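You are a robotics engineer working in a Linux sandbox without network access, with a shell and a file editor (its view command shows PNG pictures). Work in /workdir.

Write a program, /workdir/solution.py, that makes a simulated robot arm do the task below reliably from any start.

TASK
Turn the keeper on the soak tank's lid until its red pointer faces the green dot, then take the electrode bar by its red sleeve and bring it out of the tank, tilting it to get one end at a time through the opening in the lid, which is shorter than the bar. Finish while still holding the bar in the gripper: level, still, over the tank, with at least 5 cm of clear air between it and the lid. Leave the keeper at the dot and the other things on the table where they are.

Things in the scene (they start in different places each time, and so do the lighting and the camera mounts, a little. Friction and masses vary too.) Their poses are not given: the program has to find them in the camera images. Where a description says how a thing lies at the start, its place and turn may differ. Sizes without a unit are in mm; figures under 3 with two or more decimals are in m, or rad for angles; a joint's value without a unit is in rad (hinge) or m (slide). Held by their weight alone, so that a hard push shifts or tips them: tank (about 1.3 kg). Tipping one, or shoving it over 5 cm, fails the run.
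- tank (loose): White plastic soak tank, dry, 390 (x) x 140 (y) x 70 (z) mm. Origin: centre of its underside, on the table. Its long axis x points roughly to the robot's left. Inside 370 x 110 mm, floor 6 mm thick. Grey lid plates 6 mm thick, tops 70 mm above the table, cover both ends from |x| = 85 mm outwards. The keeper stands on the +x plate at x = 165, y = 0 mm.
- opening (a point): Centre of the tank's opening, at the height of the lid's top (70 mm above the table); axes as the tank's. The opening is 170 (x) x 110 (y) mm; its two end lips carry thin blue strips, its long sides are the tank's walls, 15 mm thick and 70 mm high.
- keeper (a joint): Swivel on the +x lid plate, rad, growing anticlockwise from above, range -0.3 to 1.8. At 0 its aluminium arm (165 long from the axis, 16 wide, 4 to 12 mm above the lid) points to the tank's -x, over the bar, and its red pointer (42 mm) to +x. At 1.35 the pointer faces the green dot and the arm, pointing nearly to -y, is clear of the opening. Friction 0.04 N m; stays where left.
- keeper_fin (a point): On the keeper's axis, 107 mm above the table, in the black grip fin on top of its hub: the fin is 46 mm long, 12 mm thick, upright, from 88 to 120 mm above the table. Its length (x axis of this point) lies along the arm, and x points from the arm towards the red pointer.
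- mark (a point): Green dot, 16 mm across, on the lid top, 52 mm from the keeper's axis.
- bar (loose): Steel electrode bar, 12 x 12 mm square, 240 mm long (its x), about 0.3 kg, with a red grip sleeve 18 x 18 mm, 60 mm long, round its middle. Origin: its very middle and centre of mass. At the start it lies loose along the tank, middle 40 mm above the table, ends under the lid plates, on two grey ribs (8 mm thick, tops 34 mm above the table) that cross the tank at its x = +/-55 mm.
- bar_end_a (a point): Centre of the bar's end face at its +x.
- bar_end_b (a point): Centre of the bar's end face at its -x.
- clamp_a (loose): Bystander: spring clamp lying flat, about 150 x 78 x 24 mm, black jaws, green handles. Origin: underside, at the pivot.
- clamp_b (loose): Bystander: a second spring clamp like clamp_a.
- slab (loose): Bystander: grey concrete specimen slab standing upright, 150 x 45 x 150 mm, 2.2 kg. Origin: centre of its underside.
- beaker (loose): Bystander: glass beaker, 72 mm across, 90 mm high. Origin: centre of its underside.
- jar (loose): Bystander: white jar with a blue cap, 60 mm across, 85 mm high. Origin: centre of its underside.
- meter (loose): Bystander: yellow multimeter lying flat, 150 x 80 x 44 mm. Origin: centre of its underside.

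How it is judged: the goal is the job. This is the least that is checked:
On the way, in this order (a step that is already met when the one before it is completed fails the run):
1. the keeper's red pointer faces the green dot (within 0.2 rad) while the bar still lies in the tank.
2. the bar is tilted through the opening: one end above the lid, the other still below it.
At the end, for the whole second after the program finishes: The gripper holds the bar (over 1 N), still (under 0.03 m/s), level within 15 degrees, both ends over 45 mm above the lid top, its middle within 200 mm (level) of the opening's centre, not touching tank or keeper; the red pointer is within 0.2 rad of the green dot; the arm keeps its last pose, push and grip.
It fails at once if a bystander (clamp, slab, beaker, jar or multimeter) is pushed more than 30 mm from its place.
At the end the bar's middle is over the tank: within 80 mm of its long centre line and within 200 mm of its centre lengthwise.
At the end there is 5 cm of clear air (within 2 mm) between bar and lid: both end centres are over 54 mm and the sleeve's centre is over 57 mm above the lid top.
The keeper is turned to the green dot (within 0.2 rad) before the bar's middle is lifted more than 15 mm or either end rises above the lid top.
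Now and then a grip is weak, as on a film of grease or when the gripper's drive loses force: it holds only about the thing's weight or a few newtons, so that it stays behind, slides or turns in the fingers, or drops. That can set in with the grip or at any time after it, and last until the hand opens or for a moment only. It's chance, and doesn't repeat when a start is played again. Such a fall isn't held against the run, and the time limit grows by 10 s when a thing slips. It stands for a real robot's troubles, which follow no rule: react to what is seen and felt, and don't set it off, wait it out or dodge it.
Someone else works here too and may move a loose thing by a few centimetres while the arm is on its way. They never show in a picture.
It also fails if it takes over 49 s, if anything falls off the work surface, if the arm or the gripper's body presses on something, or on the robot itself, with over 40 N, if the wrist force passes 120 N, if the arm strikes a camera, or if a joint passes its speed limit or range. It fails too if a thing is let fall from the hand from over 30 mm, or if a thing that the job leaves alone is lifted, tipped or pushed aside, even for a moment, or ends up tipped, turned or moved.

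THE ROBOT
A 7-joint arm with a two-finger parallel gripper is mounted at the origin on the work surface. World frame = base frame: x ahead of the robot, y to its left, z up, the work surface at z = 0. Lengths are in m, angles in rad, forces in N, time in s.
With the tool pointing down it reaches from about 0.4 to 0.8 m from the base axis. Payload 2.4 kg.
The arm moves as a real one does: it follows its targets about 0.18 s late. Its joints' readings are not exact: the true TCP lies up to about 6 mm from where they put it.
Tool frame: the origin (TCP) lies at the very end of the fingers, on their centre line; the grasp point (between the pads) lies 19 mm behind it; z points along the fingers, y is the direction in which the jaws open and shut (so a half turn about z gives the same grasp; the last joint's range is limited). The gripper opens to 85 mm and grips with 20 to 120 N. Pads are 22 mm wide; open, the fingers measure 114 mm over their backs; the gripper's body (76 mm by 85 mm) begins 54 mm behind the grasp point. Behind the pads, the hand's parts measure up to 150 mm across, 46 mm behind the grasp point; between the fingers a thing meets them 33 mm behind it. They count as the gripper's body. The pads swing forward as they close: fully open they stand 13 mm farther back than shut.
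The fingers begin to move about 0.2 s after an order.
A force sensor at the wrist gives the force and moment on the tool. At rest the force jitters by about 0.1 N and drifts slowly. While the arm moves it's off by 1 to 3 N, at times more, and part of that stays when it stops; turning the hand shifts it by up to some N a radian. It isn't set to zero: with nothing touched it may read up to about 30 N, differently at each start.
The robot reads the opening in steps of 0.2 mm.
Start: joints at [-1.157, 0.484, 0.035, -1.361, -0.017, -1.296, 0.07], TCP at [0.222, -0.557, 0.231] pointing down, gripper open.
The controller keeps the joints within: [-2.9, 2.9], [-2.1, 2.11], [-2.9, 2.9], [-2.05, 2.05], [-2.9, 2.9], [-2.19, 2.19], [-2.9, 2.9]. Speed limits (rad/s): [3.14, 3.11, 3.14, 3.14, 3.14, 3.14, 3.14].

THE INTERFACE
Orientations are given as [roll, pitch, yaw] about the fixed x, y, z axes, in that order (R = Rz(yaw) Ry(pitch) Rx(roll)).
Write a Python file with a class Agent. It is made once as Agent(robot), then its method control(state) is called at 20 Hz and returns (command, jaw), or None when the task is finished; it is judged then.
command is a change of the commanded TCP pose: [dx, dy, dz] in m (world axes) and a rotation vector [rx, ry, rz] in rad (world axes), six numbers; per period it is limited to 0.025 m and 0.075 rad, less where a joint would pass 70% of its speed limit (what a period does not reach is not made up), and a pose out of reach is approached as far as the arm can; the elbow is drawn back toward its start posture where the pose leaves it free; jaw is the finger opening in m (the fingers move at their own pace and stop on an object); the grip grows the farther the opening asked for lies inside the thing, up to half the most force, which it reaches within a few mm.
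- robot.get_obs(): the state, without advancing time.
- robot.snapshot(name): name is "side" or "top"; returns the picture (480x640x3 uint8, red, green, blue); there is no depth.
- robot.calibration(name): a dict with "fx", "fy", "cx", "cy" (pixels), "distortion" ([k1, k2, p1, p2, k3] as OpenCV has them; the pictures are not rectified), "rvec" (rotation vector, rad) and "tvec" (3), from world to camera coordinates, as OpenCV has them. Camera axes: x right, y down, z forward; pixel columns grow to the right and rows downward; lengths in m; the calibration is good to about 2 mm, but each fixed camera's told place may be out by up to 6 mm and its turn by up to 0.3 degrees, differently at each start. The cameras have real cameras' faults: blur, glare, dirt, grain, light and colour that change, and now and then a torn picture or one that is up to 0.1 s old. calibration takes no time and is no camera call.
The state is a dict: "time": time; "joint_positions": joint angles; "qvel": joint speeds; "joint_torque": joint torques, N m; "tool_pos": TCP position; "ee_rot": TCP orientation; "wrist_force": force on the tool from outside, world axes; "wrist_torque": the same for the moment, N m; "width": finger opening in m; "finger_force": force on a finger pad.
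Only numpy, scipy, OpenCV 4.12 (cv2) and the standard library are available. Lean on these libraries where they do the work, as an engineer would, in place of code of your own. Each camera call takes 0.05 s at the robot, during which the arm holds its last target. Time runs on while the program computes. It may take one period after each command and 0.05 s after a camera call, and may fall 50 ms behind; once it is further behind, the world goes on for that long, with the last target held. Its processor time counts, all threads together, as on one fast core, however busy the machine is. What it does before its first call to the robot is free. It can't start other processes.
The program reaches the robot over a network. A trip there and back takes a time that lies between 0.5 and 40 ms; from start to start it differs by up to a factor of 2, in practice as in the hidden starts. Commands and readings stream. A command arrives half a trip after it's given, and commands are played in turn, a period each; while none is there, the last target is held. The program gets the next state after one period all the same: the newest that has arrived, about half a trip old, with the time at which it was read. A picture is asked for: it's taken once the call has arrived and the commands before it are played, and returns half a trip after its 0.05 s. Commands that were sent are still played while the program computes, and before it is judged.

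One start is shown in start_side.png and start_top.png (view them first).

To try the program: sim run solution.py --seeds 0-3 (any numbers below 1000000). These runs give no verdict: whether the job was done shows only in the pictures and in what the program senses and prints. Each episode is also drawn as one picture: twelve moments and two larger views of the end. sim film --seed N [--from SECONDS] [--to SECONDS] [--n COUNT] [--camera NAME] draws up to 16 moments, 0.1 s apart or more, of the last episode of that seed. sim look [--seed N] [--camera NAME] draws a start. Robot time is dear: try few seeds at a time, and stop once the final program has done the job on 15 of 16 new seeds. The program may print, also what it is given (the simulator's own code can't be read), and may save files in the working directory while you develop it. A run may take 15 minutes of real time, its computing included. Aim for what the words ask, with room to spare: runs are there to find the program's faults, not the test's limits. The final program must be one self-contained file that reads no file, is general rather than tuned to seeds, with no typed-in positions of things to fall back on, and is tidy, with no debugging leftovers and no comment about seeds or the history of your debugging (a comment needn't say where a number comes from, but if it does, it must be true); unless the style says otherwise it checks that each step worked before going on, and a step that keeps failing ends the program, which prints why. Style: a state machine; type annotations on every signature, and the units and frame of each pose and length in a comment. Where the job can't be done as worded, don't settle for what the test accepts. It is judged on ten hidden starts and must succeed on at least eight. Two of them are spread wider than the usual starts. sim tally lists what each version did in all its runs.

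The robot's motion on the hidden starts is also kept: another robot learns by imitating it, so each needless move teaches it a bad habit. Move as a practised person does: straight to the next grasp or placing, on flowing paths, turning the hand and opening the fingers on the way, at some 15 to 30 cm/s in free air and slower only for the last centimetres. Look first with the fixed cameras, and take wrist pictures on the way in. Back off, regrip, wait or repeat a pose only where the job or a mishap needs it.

View /workdir/start_side.png

View /workdir/start_top.png

```bash
cd /workdir; ls -la; sim --help; sim run --help; sim look --help; sim film --help; nproc; python3 -V
```

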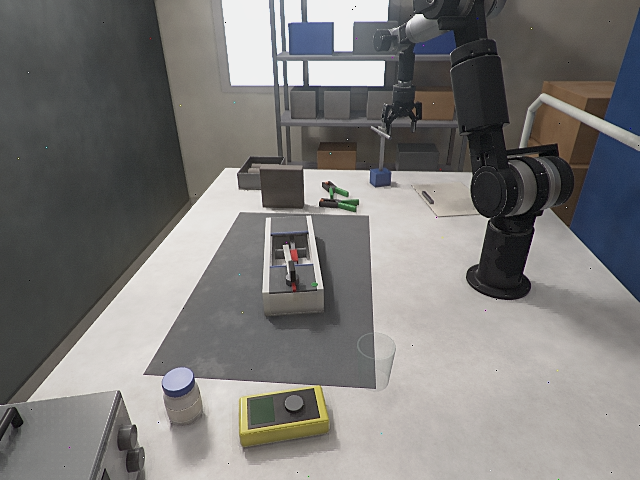

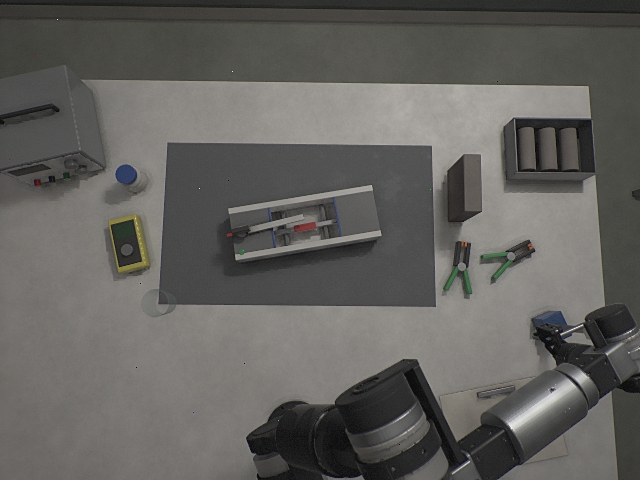

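```text
total 812
drwxr-xr-x  3 agent agent   4096 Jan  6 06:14 .
drwxr-xr-x 23 root  root    4096 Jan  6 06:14 ..
drwxr-xr-x  2 agent agent   4096 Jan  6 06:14 pics
-rw-r--r--  1 agent agent 413699 Jan  1  1970 start_side.png
-rw-r--r--  1 agent agent 400160 Jan  1  1970 start_top.png
usage: sim [-h] {run,look,film,tally} ...

positional arguments:
  {run,look,film,tally}

options:
  -h, --help            show this help message and exit
usage: sim run [-h] [--seeds SEEDS] [--film] program

positional arguments:
  program

options:
  -h, --help     show this help message and exit
  --seeds SEEDS
  --film
usage: sim look [-h] [--seed SEED] [--camera CAMERA]

options:
  -h, --help       show this help message and exit
  --seed SEED
  --camera CAMERA
usage: sim film [-h] [--seed SEED] [--from START] [--to STOP] [--n N]
                [--camera CAMERA]

options:
  -h, --help       show this help message and exit
  --seed SEED
  --from START
  --to STOP
  --n N
  --camera CAMERA
4
Python 3.13.15
```

```bash
cd /workdir; mkdir -p data; cat > probe.py <<'E'
import numpy as np, cv2, pickle, time, os
class Agent:
    def __init__(s, robot):
        s.r=robot
    def control(s, st):
        d={'st':st,'cal':{n:s.r.calibration(n) for n in('top','side')},'im':{n:[s.r.snapshot(n) for _ in range(3)] for n in('top','side')}}
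        k=len(os.listdir('/workdir/data'))
        pickle.dump(d,open(f'/workdir/data/p{k}_{os.getpid()}.pkl','wb'))
        print(st,d['cal'])
        return None
E
sim run probe.py --seeds 0-1; ls data pics; sim look --seed 2; sim tally; python3 -c "import cv2,scipy,matplotlib;print(1)"
```

```text
seed 0: ran (1.69 s)
  peaks (forces smoothed over 0.04 s; joint_speed as a share of its limit): {'wrist_N': 0.03, 'joint_speed': 0.0}
  printed:
    {'time': 0.0, 'joint_positions': array([-1.15730254,  0.48552083,  0.03537185, -1.3610523 , -0.01701162,
           -1.29650483,  0.07010478]), 'qvel': array([-9.37092969e-04, -3.27200931e-04, -7.66173168e-04,  6.55036609e-04,
            6.33781083e-04,  1.06615451e-03,  8.06093062e-05]), 'joint_torque': array([-7.07749058e-03, -3.50931603e+01, -1.50604005e+00,  1.66225713e+01,
           -6.10836501e-01, -1.65677073e-04,  7.12621795e-03]), 'tool_pos': array([ 0.22247661, -0.5571381 ,  0.23062133]), 'ee_rot': array([-3.14154139e+00,  1.19504177e-03, -1.19088330e+00]), 'wrist_force': array([  6.60190473,  12.92886829, -21.67116392]), 'wrist_torque': array([ 0.41181989, -0.0174792 ,  0.11217343]), 'finger_force': 0.0, 'width': 0.08547} {'top': {'fx': 461.82, 'fy': 461.82, 'cx': 319.5, 'cy': 239.5, 'distortion': array([-0.,  0.,  0.,  0.,  0.]), 'rvec': array([ 2.14042727, -2.15589223,  0.15643419]), 'tvec': array([-0.07241048,  0.5062134 ,  1.20062569])}, 'side': {'fx': 415.0733333333333, 'fy': 415.0733333333333, 'cx': 319.5, 'cy': 239.5, 'distortion': array([-0.,  0.,  0.,  0.,  0.]), 'rvec': array([ 0.17347137, -2.64815123,  1.59223042]), 'tvec': array([0.48576496, 0.14635016, 1.07720342])}}
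seed 1: ran (1.71 s)
  peaks (forces smoothed over 0.04 s; joint_speed as a share of its limit): {'wrist_N': 0.03, 'joint_speed': 0.0}
  printed:
    {'time': 0.0, 'joint_positions': array([-1.15729945,  0.48552366,  0.03536754, -1.36105538, -0.01701075,
           -1.29649665,  0.07009867]), 'qvel': array([-8.05142298e-04,  7.90652972e-06,  9.55379614e-04,  1.43565031e-03,
            7.47048428e-04,  3.81227516e-04,  3.39124722e-04]), 'joint_torque': array([-6.03928851e-03, -3.50854351e+01, -1.50232626e+00,  1.66317673e+01,
           -6.03954982e-01,  2.80134457e-03,  7.00526195e-03]), 'tool_pos': array([ 0.22247679, -0.55713893,  0.23061858]), 'ee_rot': array([-3.14154228e+00,  1.19277689e-03, -1.19087810e+00]), 'wrist_force': array([  1.99163061, -12.15434542,  -5.58358564]), 'wrist_torque': array([ 0.03534122, -0.01217787,  0.01483853]), 'finger_force': 0.0, 'width': 0.08547} {'top': {'fx': 461.82, 'fy': 461.82, 'cx': 319.5, 'cy': 239.5, 'distortion': array([-0.,  0.,  0.,  0.,  0.]), 'rvec': array([ 2.11960938, -2.16301418,  0.16011936]), 'tvec': array([-0.05076843,  0.50297907,  1.2199711 ])}, 'side': {'fx': 415.0733333333333, 'fy': 415.0733333333333, 'cx': 319.5, 'cy': 239.5, 'distortion': array([-0.,  0.,  0.,  0.,  0.]), 'rvec': array([ 0.1115172 , -2.64251523,  1.56981788]), 'tvec': array([0.48885778, 0.12135226, 1.09954471])}}
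2 run
data:
p0_870.pkl
p1_871.pkl

pics:
picture: /workdir/pics/look_1.png
version 1, probe.py: 2 runs, on seeds 0-1; peak wrist force 0 N, highest fall 0 mm, largest shift of a thing to be left alone 0 mm
The program as it stands hasn't run.
Traceback (most recent call last):
  File "<string>", line 1, in <module>
    import cv2,scipy,matplotlib;print(1)
    ^^^^^^^^^^^^^^^^^^^^^^^^^^^
ModuleNotFoundError: No module named 'matplotlib'
```

View /workdir/pics/look_1.png

```bash
cd /workdir; cat > v.py <<'E'
import pickle,cv2,numpy as np,glob
rows=[]
for f in sorted(glob.glob('data/p*.pkl')):
    d=pickle.load(open(f,'rb'))
    r=[]
    for n in('top','side'):
        c=d['cal'][n];R=cv2.Rodrigues(c['rvec'])[0];print(n,-R.T@c['tvec'])
        K=np.array([[c['fx'],0,c['cx']],[0,c['fy'],c['cy']],[0,0,1]])
        u=cv2.projectPoints(np.array([[.55,0,.05]]),c['rvec'],c['tvec'],K,None)[0].ravel().astype(int)
        im=d['im'][n][0][:,:,::-1]
        w=100 if n=='top' else 66
        r.append(cv2.resize(im[u[1]-66:u[1]+66,u[0]-w:u[0]+w],None,fx=5,fy=5,interpolation=cv2.INTER_CUBIC))
    rows.append(np.hstack(r))
cv2.imwrite('v.png',np.vstack(rows))
E
python3 v.py; python3 -c "
import cv2;print(cv2.imread('pics/look_1.png').shape)"
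```

View /workdir/v.png

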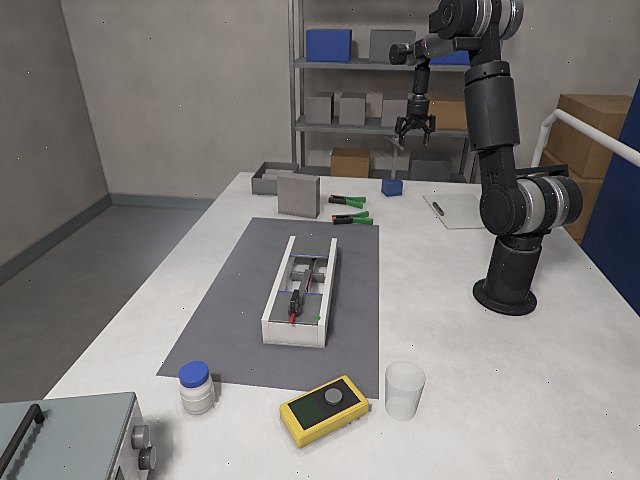

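```text
top [ 0.32921968 -0.07265045  1.26068777]
side [0.38751725 0.93533578 0.62668218]
top [ 0.31171366 -0.0620779   1.28174717]
side [0.38708395 0.94966468 0.64110052]
(480, 640, 3)
```

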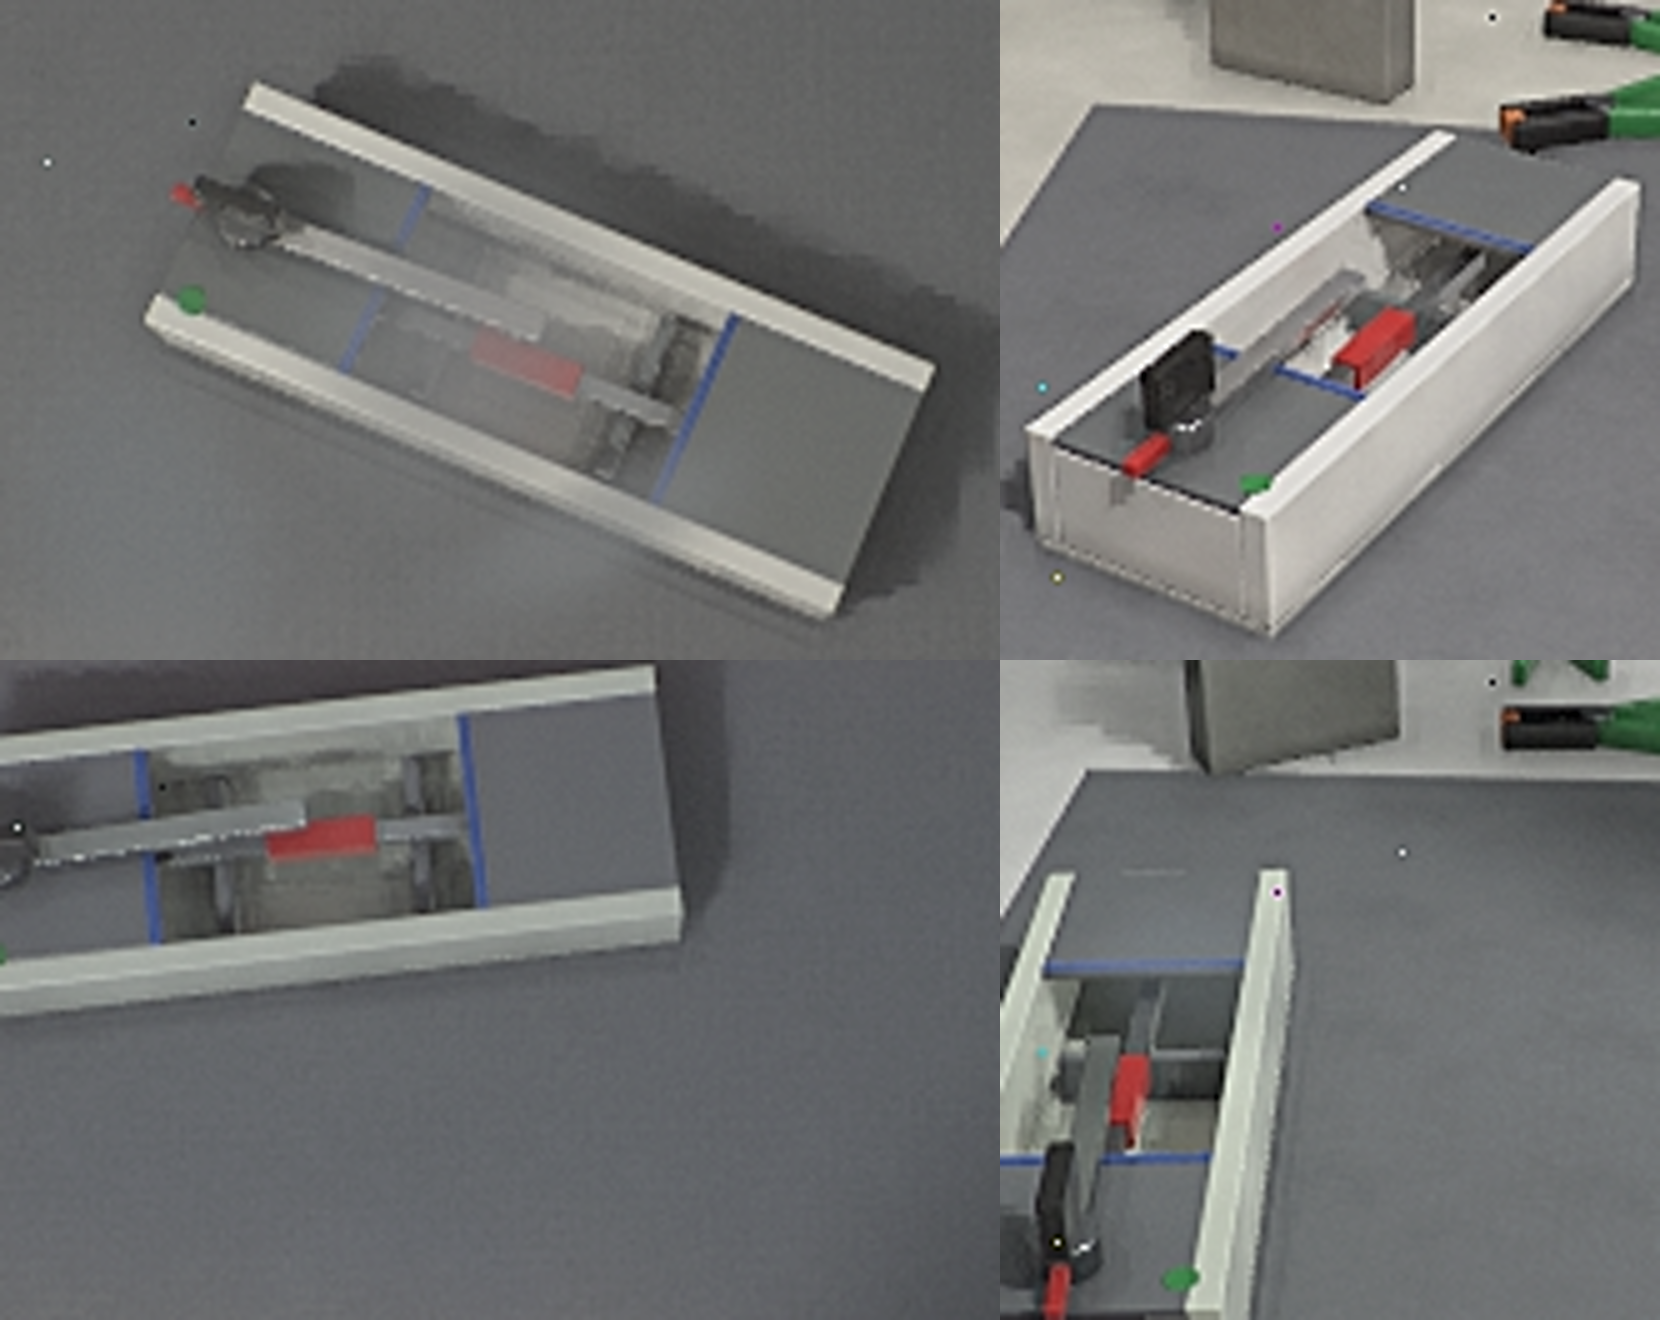

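```bash
cd /workdir; sed -i 's/range(3)/range(2)/; /print(st/d' probe.py; sim run probe.py --seeds 2-11 | grep -c ran; cat > v.py <<'E'
import pickle,cv2,numpy as np,glob
T=[];S=[]
for k in range(12):
    d=pickle.load(open(glob.glob(f'data/p{k}_*')[0],'rb'))
    T.append(cv2.resize(d['im']['top'][0][110:340,120:520,::-1],None,fx=1.5,fy=1.5,interpolation=cv2.INTER_CUBIC))
    S.append(cv2.resize(d['im']['side'][0][160:380,170:410,::-1],None,fx=2,fy=2,interpolation=cv2.INTER_CUBIC))
    print(d['cal']['top']['distortion'],d['cal']['top']['fx'],d['cal']['side']['fx'])
cv2.imwrite('v.png',np.vstack([np.hstack(T[i:i+3]) for i in range(0,12,3)]))
cv2.imwrite('v2.png',np.vstack([np.hstack(S[i:i+4]) for i in range(0,12,4)]))
E
ls data; python3 v.py
```

View /workdir/v.png

View /workdir/v2.png

```text
10
p0_870.pkl
p10_3275.pkl
p11_3278.pkl
p1_871.pkl
p2_1613.pkl
p3_1614.pkl
p4_1611.pkl
p5_1612.pkl
p6_2443.pkl
p7_2449.pkl
p8_2446.pkl
p9_2452.pkl
[-0.  0.  0.  0.  0.] 461.82 415.0733333333333
[-0.  0.  0.  0.  0.] 461.82 415.0733333333333
[-0.  0.  0.  0.  0.] 461.82 415.0733333333333
[-0.  0.  0.  0.  0.] 461.82 415.0733333333333
[-0.  0.  0.  0.  0.] 461.82 415.0733333333333
[-0.  0.  0.  0.  0.] 461.82 415.0733333333333
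[-0.  0.  0.  0.  0.] 461.82 415.0733333333333
[-0.  0.  0.  0.  0.] 461.82 415.0733333333333
[-0.  0.  0.  0.  0.] 461.82 415.0733333333333
[-0.  0.  0.  0.  0.] 461.82 415.0733333333333
[-0.  0.  0.  0.  0.] 461.82 415.0733333333333
[-0.  0.  0.  0.  0.] 461.82 415.0733333333333
```

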